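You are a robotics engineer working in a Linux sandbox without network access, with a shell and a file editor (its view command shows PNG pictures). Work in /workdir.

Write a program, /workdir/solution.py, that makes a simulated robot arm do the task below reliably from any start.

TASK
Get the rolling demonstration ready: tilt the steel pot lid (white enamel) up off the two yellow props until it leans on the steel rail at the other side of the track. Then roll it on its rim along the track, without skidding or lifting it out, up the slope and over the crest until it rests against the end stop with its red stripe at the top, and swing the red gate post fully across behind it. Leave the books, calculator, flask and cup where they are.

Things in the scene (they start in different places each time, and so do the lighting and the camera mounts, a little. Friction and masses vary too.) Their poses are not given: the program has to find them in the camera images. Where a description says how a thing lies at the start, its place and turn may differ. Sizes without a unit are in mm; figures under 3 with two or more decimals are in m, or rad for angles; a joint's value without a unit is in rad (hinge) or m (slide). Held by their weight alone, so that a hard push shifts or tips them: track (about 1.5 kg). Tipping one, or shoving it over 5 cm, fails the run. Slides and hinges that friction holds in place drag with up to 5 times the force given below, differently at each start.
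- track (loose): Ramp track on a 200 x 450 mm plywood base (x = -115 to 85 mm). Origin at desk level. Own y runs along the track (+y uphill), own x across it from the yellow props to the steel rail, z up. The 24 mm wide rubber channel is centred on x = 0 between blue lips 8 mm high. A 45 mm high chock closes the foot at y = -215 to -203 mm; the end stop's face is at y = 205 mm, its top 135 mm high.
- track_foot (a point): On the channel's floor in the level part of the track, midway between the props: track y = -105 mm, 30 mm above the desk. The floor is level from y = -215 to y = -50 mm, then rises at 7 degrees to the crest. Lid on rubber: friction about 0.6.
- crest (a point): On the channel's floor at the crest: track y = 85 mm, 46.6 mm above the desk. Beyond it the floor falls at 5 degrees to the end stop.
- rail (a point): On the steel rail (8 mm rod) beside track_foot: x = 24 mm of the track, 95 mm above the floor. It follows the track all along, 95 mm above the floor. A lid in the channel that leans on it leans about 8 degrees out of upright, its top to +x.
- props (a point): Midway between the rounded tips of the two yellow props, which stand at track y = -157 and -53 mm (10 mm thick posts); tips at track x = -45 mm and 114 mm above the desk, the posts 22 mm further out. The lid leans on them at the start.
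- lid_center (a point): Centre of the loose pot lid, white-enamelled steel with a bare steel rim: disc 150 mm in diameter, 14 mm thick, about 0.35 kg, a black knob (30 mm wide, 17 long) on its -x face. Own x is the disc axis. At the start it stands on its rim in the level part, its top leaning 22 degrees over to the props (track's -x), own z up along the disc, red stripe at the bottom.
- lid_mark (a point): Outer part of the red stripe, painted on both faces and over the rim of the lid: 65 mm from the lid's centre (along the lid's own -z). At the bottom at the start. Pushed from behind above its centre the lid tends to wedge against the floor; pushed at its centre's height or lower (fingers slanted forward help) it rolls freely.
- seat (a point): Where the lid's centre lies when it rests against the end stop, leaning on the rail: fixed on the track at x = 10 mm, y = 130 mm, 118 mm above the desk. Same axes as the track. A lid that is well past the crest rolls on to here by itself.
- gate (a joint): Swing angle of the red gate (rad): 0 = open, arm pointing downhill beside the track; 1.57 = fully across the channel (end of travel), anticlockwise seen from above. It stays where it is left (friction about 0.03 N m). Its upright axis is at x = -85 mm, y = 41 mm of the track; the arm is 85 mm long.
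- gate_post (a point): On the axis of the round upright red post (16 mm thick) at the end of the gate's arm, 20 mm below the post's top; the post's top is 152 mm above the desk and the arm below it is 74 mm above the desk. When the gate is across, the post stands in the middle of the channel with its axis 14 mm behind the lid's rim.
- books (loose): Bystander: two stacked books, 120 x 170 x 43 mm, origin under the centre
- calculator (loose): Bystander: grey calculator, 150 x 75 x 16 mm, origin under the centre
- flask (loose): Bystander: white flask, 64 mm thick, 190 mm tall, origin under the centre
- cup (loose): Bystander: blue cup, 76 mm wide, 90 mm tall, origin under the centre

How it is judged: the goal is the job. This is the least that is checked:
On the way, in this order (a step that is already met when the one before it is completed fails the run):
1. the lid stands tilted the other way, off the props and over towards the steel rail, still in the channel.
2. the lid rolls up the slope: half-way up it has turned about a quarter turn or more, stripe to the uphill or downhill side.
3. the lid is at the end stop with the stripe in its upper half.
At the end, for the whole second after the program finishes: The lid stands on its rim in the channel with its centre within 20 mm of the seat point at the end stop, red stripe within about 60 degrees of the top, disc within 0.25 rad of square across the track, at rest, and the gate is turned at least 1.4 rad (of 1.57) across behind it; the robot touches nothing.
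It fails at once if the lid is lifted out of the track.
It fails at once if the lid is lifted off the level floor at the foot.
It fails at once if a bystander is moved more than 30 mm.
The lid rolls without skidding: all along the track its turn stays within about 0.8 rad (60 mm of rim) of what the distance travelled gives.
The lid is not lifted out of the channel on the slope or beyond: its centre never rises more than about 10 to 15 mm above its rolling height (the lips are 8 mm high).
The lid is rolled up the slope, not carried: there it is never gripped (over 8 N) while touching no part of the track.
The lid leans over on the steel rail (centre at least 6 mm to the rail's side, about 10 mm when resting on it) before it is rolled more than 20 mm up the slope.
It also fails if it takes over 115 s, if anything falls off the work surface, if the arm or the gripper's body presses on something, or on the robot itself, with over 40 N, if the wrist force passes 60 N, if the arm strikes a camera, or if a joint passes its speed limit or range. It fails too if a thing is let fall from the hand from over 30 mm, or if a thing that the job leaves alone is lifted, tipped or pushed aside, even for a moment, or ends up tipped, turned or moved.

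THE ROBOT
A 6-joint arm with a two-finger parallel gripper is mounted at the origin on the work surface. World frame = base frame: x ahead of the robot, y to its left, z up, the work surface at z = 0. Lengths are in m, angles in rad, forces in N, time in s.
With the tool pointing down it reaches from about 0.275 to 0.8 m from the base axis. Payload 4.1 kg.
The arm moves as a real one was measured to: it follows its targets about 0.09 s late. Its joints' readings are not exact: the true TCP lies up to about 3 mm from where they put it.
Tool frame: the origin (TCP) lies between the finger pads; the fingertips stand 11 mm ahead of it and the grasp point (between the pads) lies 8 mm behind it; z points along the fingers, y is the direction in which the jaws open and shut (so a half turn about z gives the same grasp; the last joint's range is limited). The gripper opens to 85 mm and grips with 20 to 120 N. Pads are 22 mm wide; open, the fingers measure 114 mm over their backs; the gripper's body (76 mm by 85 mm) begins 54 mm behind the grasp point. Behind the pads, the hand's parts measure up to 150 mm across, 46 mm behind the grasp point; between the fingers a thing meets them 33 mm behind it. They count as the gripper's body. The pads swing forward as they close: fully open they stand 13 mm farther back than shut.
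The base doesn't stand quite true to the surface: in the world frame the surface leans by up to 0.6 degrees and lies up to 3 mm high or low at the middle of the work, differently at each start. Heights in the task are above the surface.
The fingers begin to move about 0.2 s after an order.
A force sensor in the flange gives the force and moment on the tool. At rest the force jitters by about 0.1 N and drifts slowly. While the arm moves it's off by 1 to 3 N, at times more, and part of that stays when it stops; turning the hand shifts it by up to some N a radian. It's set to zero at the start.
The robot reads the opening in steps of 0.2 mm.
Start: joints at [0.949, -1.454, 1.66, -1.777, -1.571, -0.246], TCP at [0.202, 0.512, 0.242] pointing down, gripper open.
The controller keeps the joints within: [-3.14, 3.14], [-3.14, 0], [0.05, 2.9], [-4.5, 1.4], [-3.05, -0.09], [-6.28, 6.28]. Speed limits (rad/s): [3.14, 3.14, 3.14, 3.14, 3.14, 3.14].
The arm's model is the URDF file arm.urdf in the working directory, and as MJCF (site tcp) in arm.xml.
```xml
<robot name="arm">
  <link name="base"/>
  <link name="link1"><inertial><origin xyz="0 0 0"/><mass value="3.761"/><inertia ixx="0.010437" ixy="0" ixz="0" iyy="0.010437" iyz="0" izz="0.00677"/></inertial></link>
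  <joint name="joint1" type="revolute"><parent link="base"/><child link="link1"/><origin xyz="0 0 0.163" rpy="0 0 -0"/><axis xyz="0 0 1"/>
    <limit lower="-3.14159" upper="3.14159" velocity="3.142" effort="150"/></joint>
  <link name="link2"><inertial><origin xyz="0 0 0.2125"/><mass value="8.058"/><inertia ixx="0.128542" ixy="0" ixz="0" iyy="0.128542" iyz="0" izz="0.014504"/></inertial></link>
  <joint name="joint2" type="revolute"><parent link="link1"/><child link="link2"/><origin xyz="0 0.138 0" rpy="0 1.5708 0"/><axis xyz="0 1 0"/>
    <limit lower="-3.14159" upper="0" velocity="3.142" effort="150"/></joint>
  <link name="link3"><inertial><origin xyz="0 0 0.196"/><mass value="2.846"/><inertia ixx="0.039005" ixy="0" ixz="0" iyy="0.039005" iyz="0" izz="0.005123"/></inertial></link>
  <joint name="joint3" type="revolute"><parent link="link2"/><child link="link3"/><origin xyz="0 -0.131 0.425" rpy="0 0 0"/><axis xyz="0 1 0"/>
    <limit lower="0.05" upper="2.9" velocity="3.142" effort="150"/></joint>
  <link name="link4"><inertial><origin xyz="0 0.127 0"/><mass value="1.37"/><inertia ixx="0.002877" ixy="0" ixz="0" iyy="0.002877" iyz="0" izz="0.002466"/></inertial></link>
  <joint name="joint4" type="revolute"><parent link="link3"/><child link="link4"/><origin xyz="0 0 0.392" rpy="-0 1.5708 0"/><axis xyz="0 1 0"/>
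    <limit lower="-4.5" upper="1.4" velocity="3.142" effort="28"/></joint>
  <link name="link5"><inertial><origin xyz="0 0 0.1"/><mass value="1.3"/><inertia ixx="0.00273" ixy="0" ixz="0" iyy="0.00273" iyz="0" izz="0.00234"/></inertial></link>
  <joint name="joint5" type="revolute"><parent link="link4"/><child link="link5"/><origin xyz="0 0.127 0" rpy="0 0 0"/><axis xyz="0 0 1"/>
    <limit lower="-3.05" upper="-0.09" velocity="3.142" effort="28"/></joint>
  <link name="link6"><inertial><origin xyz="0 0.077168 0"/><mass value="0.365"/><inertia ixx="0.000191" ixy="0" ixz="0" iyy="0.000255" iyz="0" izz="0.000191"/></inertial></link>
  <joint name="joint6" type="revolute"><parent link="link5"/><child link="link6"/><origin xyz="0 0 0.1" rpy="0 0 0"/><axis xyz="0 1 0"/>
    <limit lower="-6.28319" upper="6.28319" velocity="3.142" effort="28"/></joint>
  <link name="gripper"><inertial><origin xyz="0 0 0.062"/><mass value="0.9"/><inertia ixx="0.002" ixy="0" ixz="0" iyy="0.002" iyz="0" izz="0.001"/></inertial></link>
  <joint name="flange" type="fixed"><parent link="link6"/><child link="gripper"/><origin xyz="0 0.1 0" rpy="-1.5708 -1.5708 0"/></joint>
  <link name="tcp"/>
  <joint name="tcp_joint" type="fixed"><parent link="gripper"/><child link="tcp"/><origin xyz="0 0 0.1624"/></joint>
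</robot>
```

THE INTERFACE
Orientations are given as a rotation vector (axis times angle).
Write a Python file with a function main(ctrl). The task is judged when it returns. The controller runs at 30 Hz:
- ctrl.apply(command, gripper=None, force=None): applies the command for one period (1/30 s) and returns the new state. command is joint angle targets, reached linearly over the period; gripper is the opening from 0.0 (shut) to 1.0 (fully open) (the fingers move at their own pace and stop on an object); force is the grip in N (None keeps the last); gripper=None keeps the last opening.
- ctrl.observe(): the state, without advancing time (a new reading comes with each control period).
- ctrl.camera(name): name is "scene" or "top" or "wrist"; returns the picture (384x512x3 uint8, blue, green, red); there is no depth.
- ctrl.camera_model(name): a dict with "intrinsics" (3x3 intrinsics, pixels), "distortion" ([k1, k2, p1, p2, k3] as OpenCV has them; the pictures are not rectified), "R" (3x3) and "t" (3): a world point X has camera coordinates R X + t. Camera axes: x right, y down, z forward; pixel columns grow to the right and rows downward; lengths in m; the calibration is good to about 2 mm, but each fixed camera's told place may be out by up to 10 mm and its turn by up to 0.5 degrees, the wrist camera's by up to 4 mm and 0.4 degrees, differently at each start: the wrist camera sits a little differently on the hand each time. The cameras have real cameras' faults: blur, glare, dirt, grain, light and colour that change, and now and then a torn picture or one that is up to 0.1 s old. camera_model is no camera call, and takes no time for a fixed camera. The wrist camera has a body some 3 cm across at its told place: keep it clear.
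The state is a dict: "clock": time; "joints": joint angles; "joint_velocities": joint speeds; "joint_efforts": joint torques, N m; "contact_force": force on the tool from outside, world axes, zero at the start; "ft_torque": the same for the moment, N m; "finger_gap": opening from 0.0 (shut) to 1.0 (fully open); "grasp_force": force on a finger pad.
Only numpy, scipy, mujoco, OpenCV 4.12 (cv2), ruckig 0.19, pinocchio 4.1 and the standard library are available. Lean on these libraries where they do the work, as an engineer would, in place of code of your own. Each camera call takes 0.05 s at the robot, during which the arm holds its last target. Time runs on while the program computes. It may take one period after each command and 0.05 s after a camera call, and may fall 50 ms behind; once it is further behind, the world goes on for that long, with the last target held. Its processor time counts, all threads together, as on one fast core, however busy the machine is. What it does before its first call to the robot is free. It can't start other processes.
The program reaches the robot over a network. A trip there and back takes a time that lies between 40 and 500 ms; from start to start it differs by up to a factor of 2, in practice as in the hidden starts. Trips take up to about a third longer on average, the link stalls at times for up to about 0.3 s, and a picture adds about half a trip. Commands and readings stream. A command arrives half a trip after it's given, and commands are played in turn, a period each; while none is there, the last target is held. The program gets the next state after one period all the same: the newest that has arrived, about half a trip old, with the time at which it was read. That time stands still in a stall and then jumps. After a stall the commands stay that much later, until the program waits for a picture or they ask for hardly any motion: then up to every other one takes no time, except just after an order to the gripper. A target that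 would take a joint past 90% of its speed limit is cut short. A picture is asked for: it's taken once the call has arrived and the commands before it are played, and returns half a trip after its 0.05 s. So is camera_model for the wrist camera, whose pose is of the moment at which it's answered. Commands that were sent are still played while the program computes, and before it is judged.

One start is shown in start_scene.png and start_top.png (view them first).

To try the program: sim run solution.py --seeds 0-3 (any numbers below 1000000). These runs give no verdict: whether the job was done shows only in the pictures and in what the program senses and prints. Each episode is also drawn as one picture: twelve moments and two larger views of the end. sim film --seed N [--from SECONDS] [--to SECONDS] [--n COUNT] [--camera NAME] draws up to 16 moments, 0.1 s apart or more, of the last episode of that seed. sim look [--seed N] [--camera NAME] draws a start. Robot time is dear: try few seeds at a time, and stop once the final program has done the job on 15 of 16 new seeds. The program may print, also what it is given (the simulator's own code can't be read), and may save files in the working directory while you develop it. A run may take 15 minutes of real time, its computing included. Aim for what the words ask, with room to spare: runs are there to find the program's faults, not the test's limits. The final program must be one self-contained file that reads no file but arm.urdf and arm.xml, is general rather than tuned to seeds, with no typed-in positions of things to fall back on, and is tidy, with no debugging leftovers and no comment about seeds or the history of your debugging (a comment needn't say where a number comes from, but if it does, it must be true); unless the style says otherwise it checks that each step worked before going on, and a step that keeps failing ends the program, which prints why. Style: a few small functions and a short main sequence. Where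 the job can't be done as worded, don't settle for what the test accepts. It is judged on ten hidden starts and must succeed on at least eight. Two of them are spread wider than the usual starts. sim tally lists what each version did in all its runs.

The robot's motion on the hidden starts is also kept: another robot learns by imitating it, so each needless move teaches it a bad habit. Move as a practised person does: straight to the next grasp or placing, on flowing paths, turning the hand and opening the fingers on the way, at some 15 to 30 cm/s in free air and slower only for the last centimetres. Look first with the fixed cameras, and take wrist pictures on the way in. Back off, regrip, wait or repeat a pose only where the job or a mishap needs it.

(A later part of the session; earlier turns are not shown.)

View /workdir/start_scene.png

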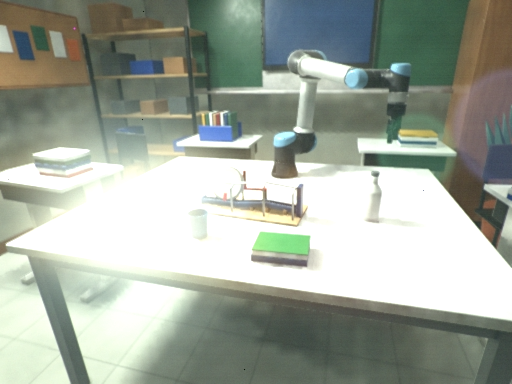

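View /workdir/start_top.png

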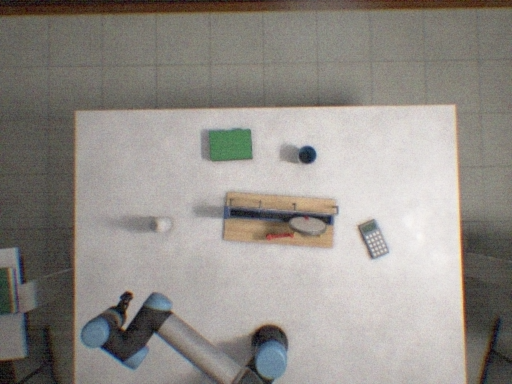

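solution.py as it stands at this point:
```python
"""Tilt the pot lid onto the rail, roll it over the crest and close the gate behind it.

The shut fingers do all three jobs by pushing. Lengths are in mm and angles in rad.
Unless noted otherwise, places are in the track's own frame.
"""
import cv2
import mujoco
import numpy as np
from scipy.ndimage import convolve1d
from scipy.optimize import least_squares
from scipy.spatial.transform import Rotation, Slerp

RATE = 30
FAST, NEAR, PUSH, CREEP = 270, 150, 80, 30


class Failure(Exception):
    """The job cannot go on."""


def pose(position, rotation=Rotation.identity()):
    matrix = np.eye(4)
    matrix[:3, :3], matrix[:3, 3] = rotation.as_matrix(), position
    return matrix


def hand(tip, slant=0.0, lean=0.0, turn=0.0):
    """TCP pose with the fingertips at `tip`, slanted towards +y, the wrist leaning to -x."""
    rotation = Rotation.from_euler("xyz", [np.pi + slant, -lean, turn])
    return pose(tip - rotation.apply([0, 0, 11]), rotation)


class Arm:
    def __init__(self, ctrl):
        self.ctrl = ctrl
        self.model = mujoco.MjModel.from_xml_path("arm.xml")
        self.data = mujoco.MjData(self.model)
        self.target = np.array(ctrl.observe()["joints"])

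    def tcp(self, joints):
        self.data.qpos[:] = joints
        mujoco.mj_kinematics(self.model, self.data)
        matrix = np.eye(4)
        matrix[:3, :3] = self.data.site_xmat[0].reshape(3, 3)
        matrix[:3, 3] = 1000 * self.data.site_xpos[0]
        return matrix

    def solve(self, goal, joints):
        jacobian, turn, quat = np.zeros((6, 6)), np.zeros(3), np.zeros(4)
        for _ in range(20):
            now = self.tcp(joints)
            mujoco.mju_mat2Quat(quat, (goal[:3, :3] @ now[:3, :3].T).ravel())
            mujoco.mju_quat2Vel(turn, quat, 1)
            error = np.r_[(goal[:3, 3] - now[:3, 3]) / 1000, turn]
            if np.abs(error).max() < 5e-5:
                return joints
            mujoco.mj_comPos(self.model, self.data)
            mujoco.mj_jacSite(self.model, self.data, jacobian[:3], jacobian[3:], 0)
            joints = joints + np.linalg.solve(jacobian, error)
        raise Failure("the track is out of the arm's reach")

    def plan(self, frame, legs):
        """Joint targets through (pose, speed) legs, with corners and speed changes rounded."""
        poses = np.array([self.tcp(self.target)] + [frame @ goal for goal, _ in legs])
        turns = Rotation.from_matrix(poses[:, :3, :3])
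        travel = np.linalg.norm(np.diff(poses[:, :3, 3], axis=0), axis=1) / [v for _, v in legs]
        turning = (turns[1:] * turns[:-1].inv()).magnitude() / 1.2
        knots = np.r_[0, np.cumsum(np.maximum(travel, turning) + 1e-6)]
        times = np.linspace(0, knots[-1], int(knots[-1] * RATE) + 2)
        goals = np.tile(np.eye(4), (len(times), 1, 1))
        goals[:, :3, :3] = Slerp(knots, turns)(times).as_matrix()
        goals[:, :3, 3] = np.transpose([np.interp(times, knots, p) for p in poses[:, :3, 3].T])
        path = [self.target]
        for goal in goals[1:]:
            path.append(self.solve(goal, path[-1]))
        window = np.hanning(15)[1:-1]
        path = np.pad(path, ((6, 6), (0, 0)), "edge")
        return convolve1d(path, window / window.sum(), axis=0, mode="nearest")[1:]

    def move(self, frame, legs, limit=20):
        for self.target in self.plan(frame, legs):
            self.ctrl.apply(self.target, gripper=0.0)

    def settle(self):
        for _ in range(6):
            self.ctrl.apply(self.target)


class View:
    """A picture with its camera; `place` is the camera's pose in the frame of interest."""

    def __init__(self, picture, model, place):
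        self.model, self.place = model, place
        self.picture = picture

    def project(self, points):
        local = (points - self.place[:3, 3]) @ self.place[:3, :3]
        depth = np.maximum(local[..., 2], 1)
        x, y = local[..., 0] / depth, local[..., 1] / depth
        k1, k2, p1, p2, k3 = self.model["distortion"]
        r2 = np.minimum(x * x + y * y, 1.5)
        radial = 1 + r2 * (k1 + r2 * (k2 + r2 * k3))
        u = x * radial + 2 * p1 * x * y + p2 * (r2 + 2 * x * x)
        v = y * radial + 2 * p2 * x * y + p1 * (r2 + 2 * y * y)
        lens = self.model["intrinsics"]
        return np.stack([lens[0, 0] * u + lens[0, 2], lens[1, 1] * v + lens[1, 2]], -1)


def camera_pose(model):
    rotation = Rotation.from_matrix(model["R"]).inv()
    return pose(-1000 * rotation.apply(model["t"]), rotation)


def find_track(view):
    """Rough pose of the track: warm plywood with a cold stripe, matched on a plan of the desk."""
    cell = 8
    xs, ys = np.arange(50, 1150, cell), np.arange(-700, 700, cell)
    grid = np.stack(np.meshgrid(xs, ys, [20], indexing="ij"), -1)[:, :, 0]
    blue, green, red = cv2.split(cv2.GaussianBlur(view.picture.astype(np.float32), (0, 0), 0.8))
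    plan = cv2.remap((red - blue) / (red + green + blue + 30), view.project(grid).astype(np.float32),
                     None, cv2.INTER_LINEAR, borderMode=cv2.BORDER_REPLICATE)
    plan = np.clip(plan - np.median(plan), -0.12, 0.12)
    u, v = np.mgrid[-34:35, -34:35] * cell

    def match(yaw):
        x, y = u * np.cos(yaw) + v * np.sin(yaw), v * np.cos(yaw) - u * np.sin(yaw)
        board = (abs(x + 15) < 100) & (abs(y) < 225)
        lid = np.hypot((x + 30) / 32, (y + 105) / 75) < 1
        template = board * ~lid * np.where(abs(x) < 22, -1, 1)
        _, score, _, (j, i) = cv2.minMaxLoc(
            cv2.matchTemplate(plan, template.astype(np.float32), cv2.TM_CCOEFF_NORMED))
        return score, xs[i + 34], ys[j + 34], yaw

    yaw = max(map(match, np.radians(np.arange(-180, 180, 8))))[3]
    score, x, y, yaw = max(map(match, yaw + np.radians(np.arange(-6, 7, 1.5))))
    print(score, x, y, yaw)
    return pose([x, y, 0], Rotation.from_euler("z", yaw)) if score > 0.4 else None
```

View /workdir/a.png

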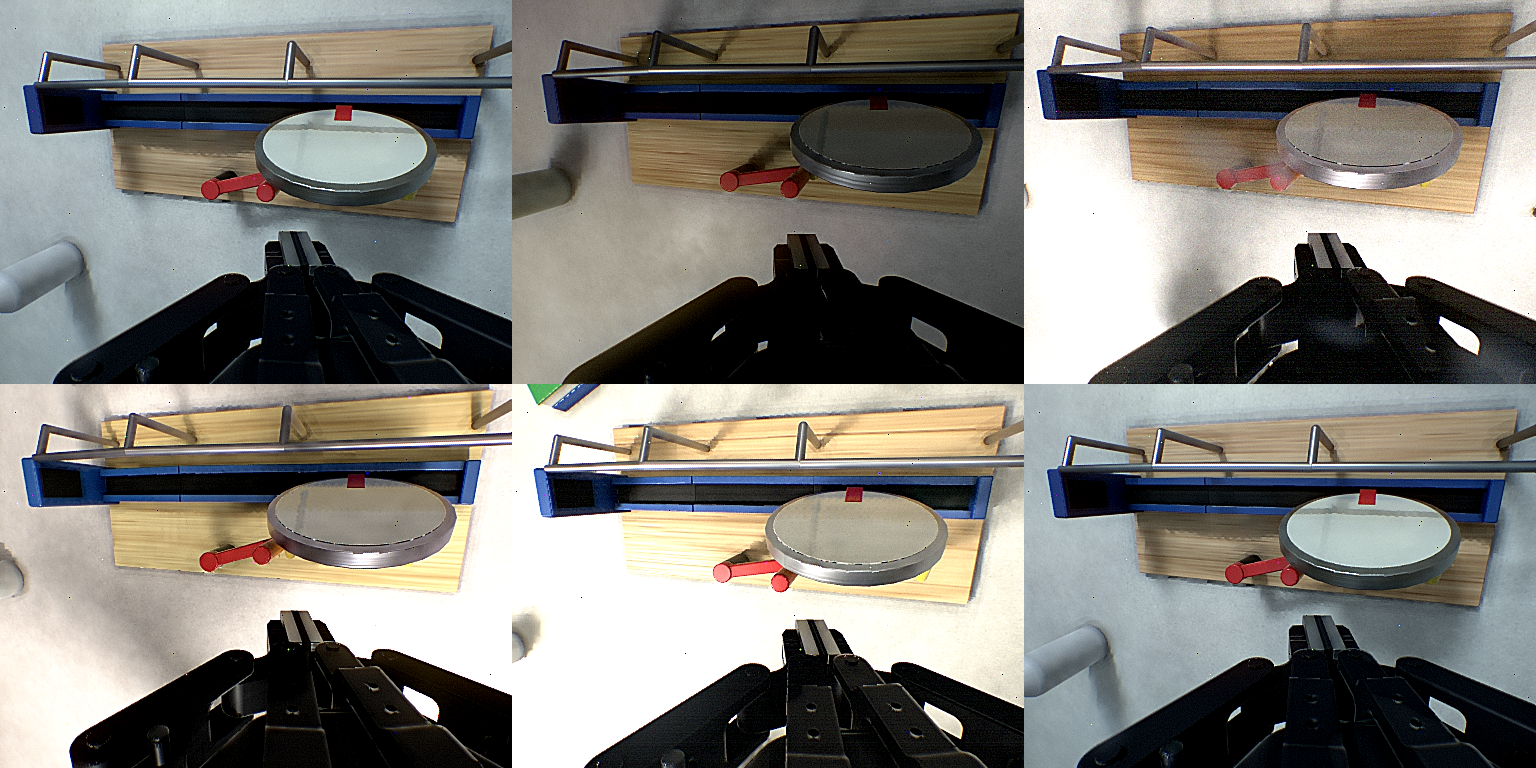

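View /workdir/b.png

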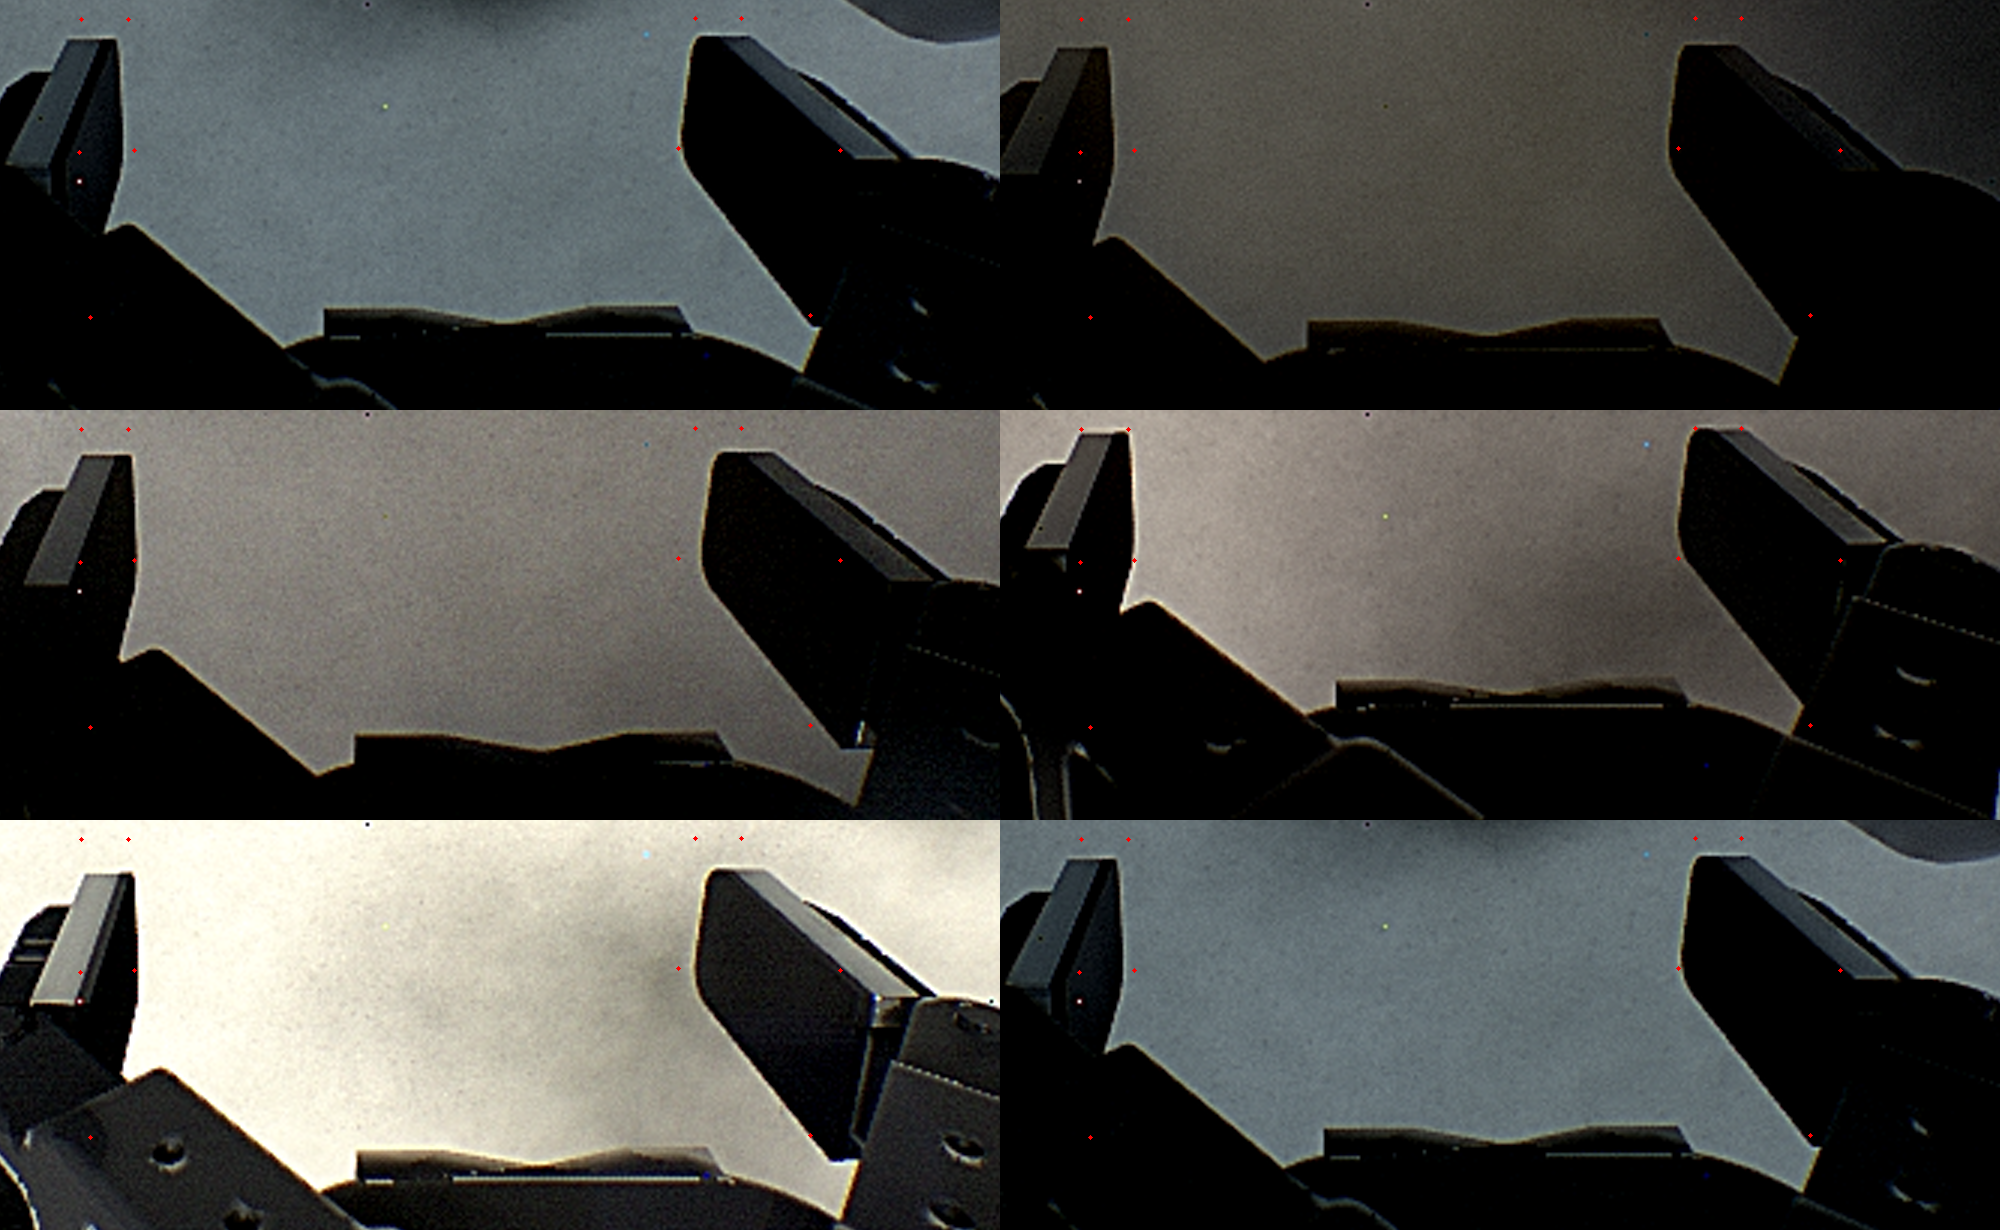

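```bash
cd /workdir; python - <<'E'
s=open('solution.py').read()
s=s.replace("    print(score, x, y, yaw)\n","")
s=s.replace('''        self.picture = picture
''','''        self.picture = cv2.GaussianBlur(picture.astype(np.float32), (0, 0), 0.8)
''').replace("cv2.GaussianBlur(view.picture.astype(np.float32), (0, 0), 0.8))","view.picture)")
s=s.replace('''

def camera_pose''','''
    def sample(self, pixels):
        flat = pixels.reshape(-1, pixels.shape[-2], 2).astype(np.float32)
        colours = cv2.remap(self.picture, flat, None, cv2.INTER_LINEAR, borderValue=(np.nan,) * 3)
        return colours.reshape(*pixels.shape[:-1], 3)

    def edge_pixels(self, edges):
        """Where short edges lie in the picture, and the unit normals to their left."""
        ends = self.project(edges)
        du, dv = np.moveaxis(ends[..., 1, :] - ends[..., 0, :], -1, 0)
        return ends[..., 0, :], np.stack([dv, -du], -1) / (np.hypot(du, dv)[..., None] + 1e-9)

    def contrast(self, pixels, across, colours):
        """Step across each edge in its expected colour, or in any colour if none is given."""
        left, right = self.sample(pixels + across), self.sample(pixels - across)
        step = np.nan_to_num((left - right) / ((left + right)[..., 1:2] / 2 + 60))
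        return np.linalg.norm(step, axis=-1) / 2 if colours is None else (step * colours).sum(-1)

    def fit(self, outline, colours, guesses, spread):
        """Fit `outline(parameters)` to the picture; also returns the share of edges found.

        `guesses` lists the values to try for each parameter and `spread` how far each may
        then be refined from the best of them.
        """
        grid = np.stack(np.meshgrid(*guesses), -1).reshape(-1, len(guesses))
        pixels, normals = self.edge_pixels(outline(grid)[:, ::2].astype(np.float32))
        steps = self.contrast(pixels, 2.5 * normals, None if colours is None else colours[::2])
        best = guess = grid[np.tanh(steps / 0.3).sum(1).argmax()]
        for reach in (5, 3, 2):
            pixels, normals = self.edge_pixels(outline(best[None])[0])
            shifts = np.linspace(-reach, reach, 21)
            steps = self.contrast(pixels + shifts[:, None, None] * normals, normals, colours)
            seen = pixels + shifts[steps.argmax(0), None] * normals
            weight = np.clip(steps.max(0) / 0.15, 0, 1)

            def misses(parameters):
                gaps = ((self.project(outline(parameters[None])[0, :, 0]) - seen) * normals).sum(1)
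                return np.r_[weight * gaps, (parameters - guess) / spread]

            result = least_squares(misses, best, x_scale=spread, loss="cauchy", f_scale=0.8, max_nfev=5)
            best = result.x
        return best, np.mean((abs(result.fun[:len(weight)]) < weight) & (weight > 0.3))


def camera_pose''')
s+='''

BRIGHT, WARM, RED = np.array([[0.3, 0.3, 0.3], [-1, 0, 1], [0, -1, 1]])


def floor(y):
    return np.interp(y, [-50, 85, 205], [30, 46.6, 36.1])


def lid_height(y):
    return floor(y) + 75


def line(start, end, count):
    """Short edges, each a pair of points, spread along a straight line."""
    shares = (np.arange(count)[:, None] + [0.5, 0.51]) / count
    return np.add(start, shares[..., None] * np.subtract(end, start))


def placed(edges, shifts, turns):
    """`edges` at each of several poses."""
    moved = edges.reshape(-1, 3) @ np.swapaxes(turns.as_matrix(), 1, 2) + shifts[:, None]
    return moved.reshape(len(shifts), *edges.shape)


def fit_mount(view):
    """Shift that puts the told camera mount right, from the outline of the open pads."""
    edges = []
    for side in (1, -1):
        corners = [(11, 49, -2), (11, 43, -2), (9, 42.5, -2), (-9, 42.5, -2), (-11, 42.5, -5), (-11, 42.5, -20)]
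        corners = (np.array(corners) * [1, side, 1])[::-side]
        edges += [line(a, b, 8) for a, b in corners.reshape(3, 2, 3)]
    edges = np.concatenate(edges)
    span = np.arange(-6, 7, 1.5)
    shift, share = view.fit(lambda p: edges - p[:, None, None], np.tile(BRIGHT, (len(edges), 1)),
                            [span, span, span[::2]], [3, 3, 3])
    view.dbg=edges-shift
    return shift, share


def track_edges(eye):
    """The track's edges as seen from `eye`, and the colour that is stronger to the left of each."""
    def board(outside):
        return 0 if outside else 10

    def along(x, height, start, end):
        edges = line((x, start, height), (x, end, height), abs(end - start) // 12)
        edges[..., 2] += floor(edges[..., 1])
        return edges

    ex, ey = eye[:2]
    parts = [
        (line((85, -225, board(ex > 85)), (85, 225, board(ex > 85)), 30), WARM),
        (line((-115, 225, board(ex < -115)), (-115, -225, board(ex < -115)), 30), WARM),
        (line((-115, -225, board(ey < -225)), (85, -225, board(ey < -225)), 30), WARM),
        (line((-35, 225, 10), (-115, 225, 10), 14), WARM),
        (along(19, -20 if ex > 19 else 8, 190, -200), WARM),
        (along(-19, -20 if ex < -19 else 8, -200, 190), WARM),
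        (along(12, 0 if ex < 12 else 8, -200, 190), WARM),
        (along(-12, 0 if ex > -12 else 8, 190, -200), WARM),
        (along(28, 95, 190, -200), WARM),
        (along(20, 95, -200, 190), WARM),
        (line((-22, 221, 135), (22, 221, 135), 10), BRIGHT),
        (line((19, -215, 45), (-19, -215, 45), 6), WARM),
    ]
    return np.concatenate([e for e, _ in parts]), np.concatenate([[c] * len(e) for e, c in parts])


def fit_track(view, wide):
    """Pose of the track in the view's frame, where it is expected at the origin."""
    edges, colours = track_edges(view.place[:3, 3])
    span = np.arange(-32, 33, 4) if wide else [0]
    yaws = np.arange(-2, 3) * 0.022 if wide else [0]
    spread = [10, 10, 2, 0.005, 0.005, 0.05] if wide else [2, 2, 0.2, 0.0005, 0.0005, 0.005]
    outline = lambda p: placed(edges, p[:, :3], Rotation.from_rotvec(p[:, 3:]))
    best, share = view.fit(outline, colours, [span, span, [0], [0], [0], yaws], spread)
    view.dbg=outline(best[None])[0]; view.best=best
    return pose(best[:3], Rotation.from_rotvec(best[3:])), share


def fit_lid(view, ys, leans):
    """The lid's place along the track, its lean, the x of its foot and its twist."""
    eye = view.place[:3, 3]
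    arc = np.linspace(-1, 1, 24)[:, None] + [0, 0.01]
    width = np.linspace(-5, 5, 6)[:, None] + [0, 0.1]
    xs = np.concatenate([np.full_like(arc, -7), np.full_like(arc, 7), width, width])
    arcs = np.concatenate([arc, arc, np.full_like(width, -1), np.full_like(width, 1)])

    def outline(parameters):
        y, lean, foot, twist = parameters.T
        turn = Rotation.from_euler("yz", np.c_[lean, twist])
        rise = 75 * (np.cos(lean) - 1) + 7 * abs(np.sin(lean))
        centre = np.c_[foot + 75 * np.sin(lean), y, lid_height(y) + rise]
        _, dy, dz = turn.apply(eye - centre, inverse=True).T[:, :, None, None]
        angle = np.arctan2(dy, dz) + arcs * np.arccos(75 / np.hypot(dy, dz))
        band = np.stack([xs + 0 * angle, 75 * np.sin(angle), 75 * np.cos(angle)], -1)
        return band @ np.swapaxes(turn.as_matrix(), 1, 2)[:, None] + centre[:, None, None]

    best, share = view.fit(outline, None, [ys, leans, [0], [0]], [5, 0.05, 2, 0.04])
    view.dbg=outline(best[None])[0]
    return best, share


def fit_gate(view):
    ring = np.linspace(0, 2 * np.pi, 24, endpoint=False)[:, None] + [0, 0.01]
    post_top = np.stack([8 * np.cos(ring), 8 * np.sin(ring) - 85, np.full_like(ring, 152)], -1)
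    edges = np.concatenate([post_top, line((6, -75, 72), (6, -12, 72), 8), line((-6, -12, 72), (-6, -75, 72), 8)])
    outline = lambda p: placed(edges, np.tile([-85, 41, 0], (len(p), 1)), Rotation.from_euler("z", p))
    (angle,), share = view.fit(outline, np.tile(RED, (len(edges), 1)), [np.arange(-0.3, 1.7, 0.02)], [0.1])
    view.dbg=outline(np.array([[angle]]))[0]
    return angle, share
'''
open('solution.py','w').write(s)
E
for s in $(seq 10 33); do sim look --seed $s --camera wrist >/dev/null; done; ls pics | grep look | wc -l
cat > t3.py <<'E'
from solution import *
import pickle,glob,time
np.set_printoptions(precision=3,suppress=True)
O=[pickle.load(open(f,'rb')) for f in sorted(glob.glob('d/h_*'))]
L=sorted(glob.glob('pics/look_*'),key=lambda f:int(f[10:-4]))[-24:]
R=[]
for f in L:
    s,q=fit_mount(View(cv2.imread(f),O[0]['wm'],O[0]['mount'])); R.append(s); print(s,q)
print(np.mean(R,0),np.std(R,0))
def draw(im,v,c):
    for u in v.project(v.dbg[:,0]): cv2.circle(im,tuple(((u+.5)*2*16-8).astype(int)),20,c,-1,cv2.LINE_AA,4)
ims=[]
for o in O:
    s,q=fit_mount(View(o['w0'],o['wm'],o['mount'])); cam=o['tcp']@pose(s)@o['mount']
    im=cv2.resize(o['w1'],None,fx=2,fy=2,interpolation=cv2.INTER_CUBIC)
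    t=time.process_time()
    v=View(o['w1'],o['wm'],np.linalg.inv(o['tr'])@cam); T,q1=fit_track(v,True); draw(im,v,(0,255,0)); t1=time.process_time()
    v.place=np.linalg.inv(T)@v.place
    l,q2=fit_lid(v,np.arange(-160,-40,3),np.arange(-.45,-.3,.015)); draw(im,v,(255,0,255));t2=time.process_time()
    g,q3=fit_gate(v); draw(im,v,(255,255,0))
    print(s,q,v.best,q1,l,q2,g,q3,t1-t,t2-t1,time.process_time()-t2); ims.append(im[:500])
ims.append(ims[0]*0)
cv2.imwrite('a.png',np.vstack([np.hstack(ims[i:i+2]) for i in (0,2,4)]))
E
python t3.py
```

View /workdir/a.png

```text
37
[3.575 2.837 1.099] 0.7916666666666666
[ 4.535 -0.834  1.744] 0.7083333333333334
[0.096 0.594 5.154] 0.7708333333333334
[ 1.253 -1.747  4.739] 0.6666666666666666
[ 3.21  -0.649  3.164] 0.8125
[0.062 3.39  6.859] 0.5208333333333334
[3.494 0.89  5.03 ] 0.6666666666666666
[-0.976  0.968  5.455] 0.6458333333333334
[ 3.664 -0.248  5.596] 0.8125
[2.112 2.387 3.045] 0.5625
[1.196 0.123 4.287] 0.8125
[0.21  0.109 3.76 ] 0.6875
[ 2.825 -0.159  1.632] 0.8125
[ 2.162 -0.131  6.232] 0.5625
[-1.887  3.21   1.554] 0.75
[1.649 2.202 6.492] 0.7916666666666666
[4.498 1.1   3.908] 0.7708333333333334
[ 1.068 -2.016  1.868] 0.7708333333333334
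[-0.431  1.859  1.061] 0.6875
[ 3.386 -0.094  4.763] 0.8125
[3.56  0.132 1.206] 0.75
[-0.96  -2.588  3.334] 0.6041666666666666
[0.973 0.761 4.414] 0.625
[-2.271  0.118  2.086] 0.5416666666666666
[1.542 0.509 3.687] [1.962 1.536 1.795]
[1.328 1.375 3.873] 0.75 [-11.803  -5.691  -3.299   0.004   0.013  -0.014] 0.7403846153846154 [-95.278  -0.445   6.914   0.004] 0.8833333333333333 0.27806253389937713 0.525 0.07482563899999994 0.015814666000000033 0.0042154210000000525
[1.665 2.393 6.03 ] 0.7083333333333334 [ -1.676 -14.886  -5.417   0.003   0.018  -0.012] 0.8044871794871795 [-107.149   -0.428    6.192   -0.002] 0.7833333333333333 0.18380472289805036 0.5 0.052204579000000084 0.014233825000000033 0.004351712000000063
[ 1.49  -0.955  5.612] 0.7916666666666666 [ 0.511  4.5   -1.379  0.001  0.02  -0.02 ] 0.7532051282051282 [-101.977   -0.421    4.966   -0.003] 0.8666666666666667 0.23259183334032602 0.45 0.053434350999999936 0.014628485000000024 0.004394881999999933
[ 0.34   0.253 -0.318] 0.7291666666666666 [ 0.871 -3.648 -0.237 -0.002  0.017  0.001] 0.7724358974358975 [-108.454   -0.44     6.874   -0.002] 0.95 0.3093618088038545 0.625 0.061730203999999844 0.015177865000000068 0.004756022000000026
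[ 3.406 -0.888  3.811] 0.7708333333333334 [-8.049 -2.922 -0.938  0.001  0.012 -0.008] 0.7564102564102564 [-94.868  -0.438   7.693  -0.005] 0.7666666666666667 0.18939545997273766 0.4 0.060618164000000085 0.015097946000000029 0.004329180999999904
```

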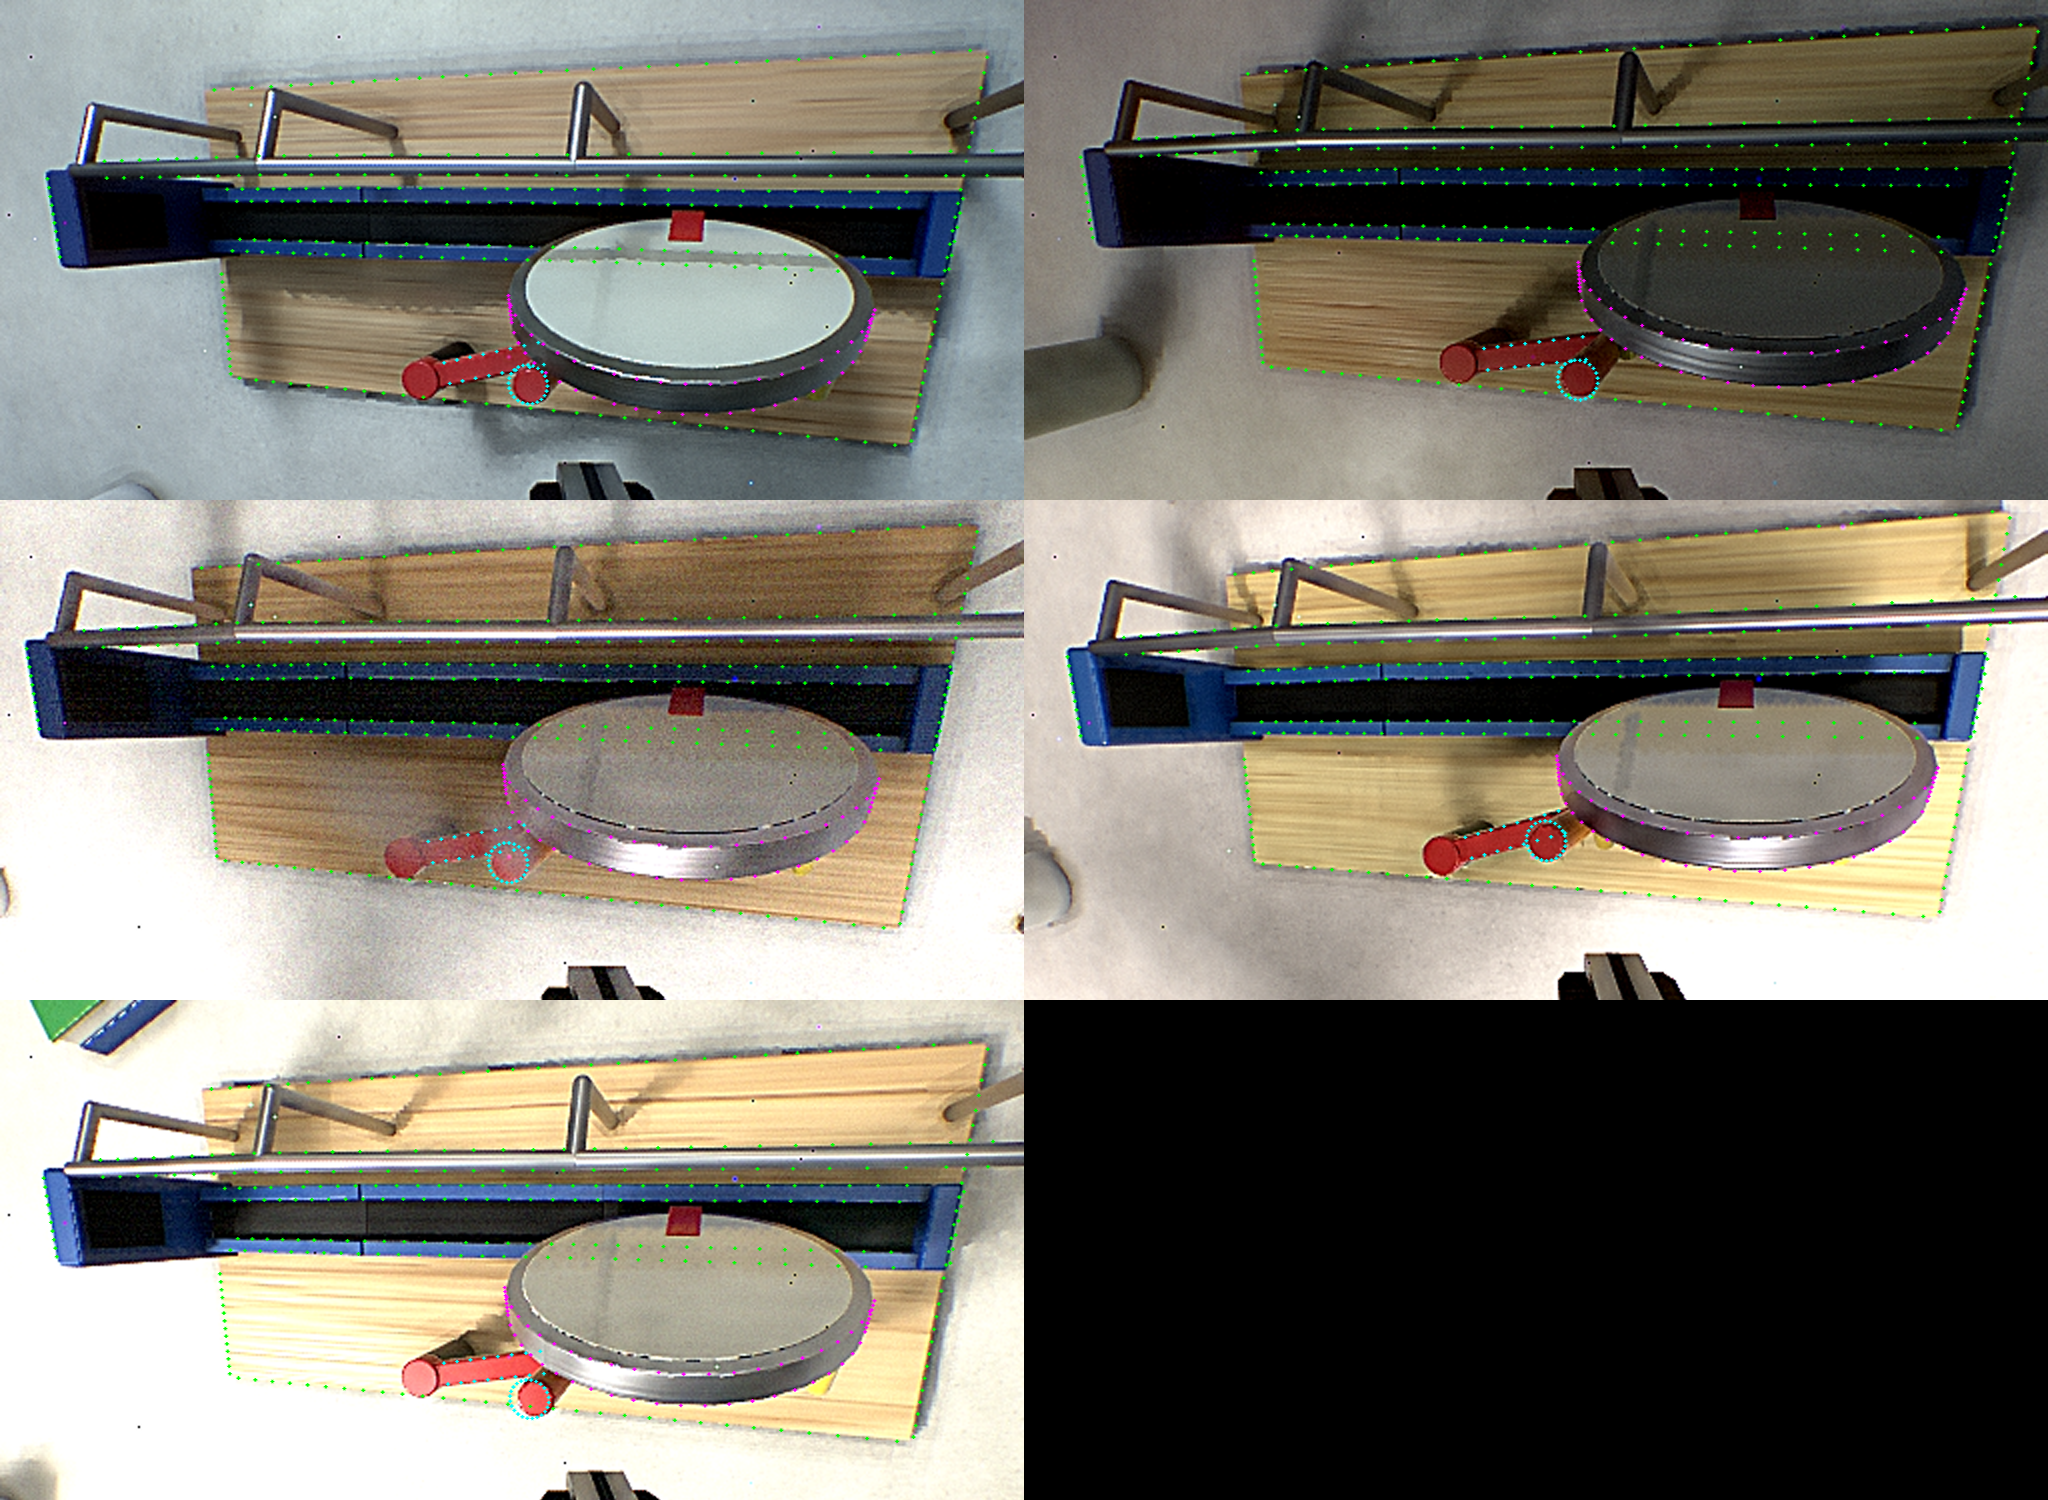

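```bash
cd /workdir; cat > probe2.py <<'E'

def main(ctrl):
    import pickle
    arm=Arm(ctrl); out={}
    tm=ctrl.camera_model('top'); wm=ctrl.camera_model('wrist')
    mount=np.linalg.inv(arm.tcp(arm.target))@camera_pose(wm)
    out['top']=(ctrl.camera('top'),tm); out['w0']=ctrl.camera('wrist'); out['wm']=wm; out['mount']=mount
    tr=find_track(View(*out['top'],camera_pose(tm))); out['tr']=tr; out['v']=[]
    for h in [hand([-75,-85,245],.3),hand([-15,0,270],0,0,-1.57),hand([-15,0,270]),hand([-15,0,270],0,0,1.57),hand([-15,0,270],0,0,3.1)]:
        arm.move(tr,[(h,FAST)]); arm.settle()
        out['v'].append((ctrl.camera('wrist'),arm.tcp(ctrl.observe()['joints'])))
    pickle.dump(out,open(f'd/c_{abs(tm["t"][0]*1e6):.0f}.pkl','wb'))
E
cat solution.py probe2.py > p2.py; sim run p2.py --seeds 10-12 | grep -v drawn
cat > t4.py <<'E'
from solution import *
import pickle,glob,time
np.set_printoptions(precision=3,suppress=True,linewidth=150)
ims=[]
for f in sorted(glob.glob('d/c_*')):
    o=pickle.load(open(f,'rb'))
    s,q=fit_mount(View(o['w0'],o['wm'],o['mount'])); print('mount',s,q)
    Ts=[]
    for im,tcp in o['v']:
        v=View(im,o['wm'],np.linalg.inv(o['tr'])@tcp@o['mount']); T,q=fit_track(v,True); print(v.best,round(q,2)); 
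        im=im.copy()
        for u in v.project(v.dbg[:,0]): cv2.circle(im,tuple(np.round(u).astype(int)),0,(0,255,0),-1)
        ims.append(im)
cv2.imwrite('a.png',np.vstack([np.hstack(ims[i+1:i+5]) for i in (0,5,10)]))
E
python t4.py
```

View /workdir/a.png

```text
seed 10: ran (14.05 s)
  peaks (forces smoothed over 0.04 s; joint_speed as a share of its limit): {'wrist_N': 2.56, 'joint_speed': 0.48}
seed 11: ran (14.38 s)
  peaks (forces smoothed over 0.04 s; joint_speed as a share of its limit): {'wrist_N': 1.43, 'joint_speed': 0.47}
seed 12: ran (14.65 s)
  peaks (forces smoothed over 0.04 s; joint_speed as a share of its limit): {'wrist_N': 2.9, 'joint_speed': 0.46}
3 run
mount [3.514 2.842 1.165] 0.8125
[-3.418 -0.437  0.724  0.001  0.018  0.006] 0.78
[  3.023 -35.839   1.57    0.001   0.006   0.005] 0.5
[-3.056 -2.164  0.052  0.014  0.012  0.007] 0.65
[-3.519 12.062  1.704 -0.001  0.017  0.01 ] 0.44
[ 2.311 -8.318 -0.556  0.001  0.013  0.007] 0.79
mount [0.114 0.586 5.15 ] 0.7708333333333334
[ 0.195 -5.489  2.629  0.001  0.006 -0.008] 0.78
[  0.486 -25.92    2.76   -0.001  -0.003  -0.01 ] 0.52
[ 0.061 -4.472  3.475  0.004  0.005 -0.007] 0.63
[-1.179  5.861  2.72  -0.002  0.006 -0.008] 0.52
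[-0.879 -7.067  3.579 -0.003 -0.001 -0.009] 0.68
mount [ 4.499 -0.866  1.808] 0.7083333333333334
[ 3.549 31.861 -5.933 -0.004  0.007 -0.027] 0.57
[  3.679 -16.255   1.006  -0.     -0.005  -0.031] 0.49
[ 2.596 -5.756 -5.254 -0.009 -0.003 -0.027] 0.58
[10.254 13.144 -5.03  -0.005 -0.003 -0.027] 0.56
[11.198  0.033 -5.582  0.001 -0.002 -0.03 ] 0.77
```

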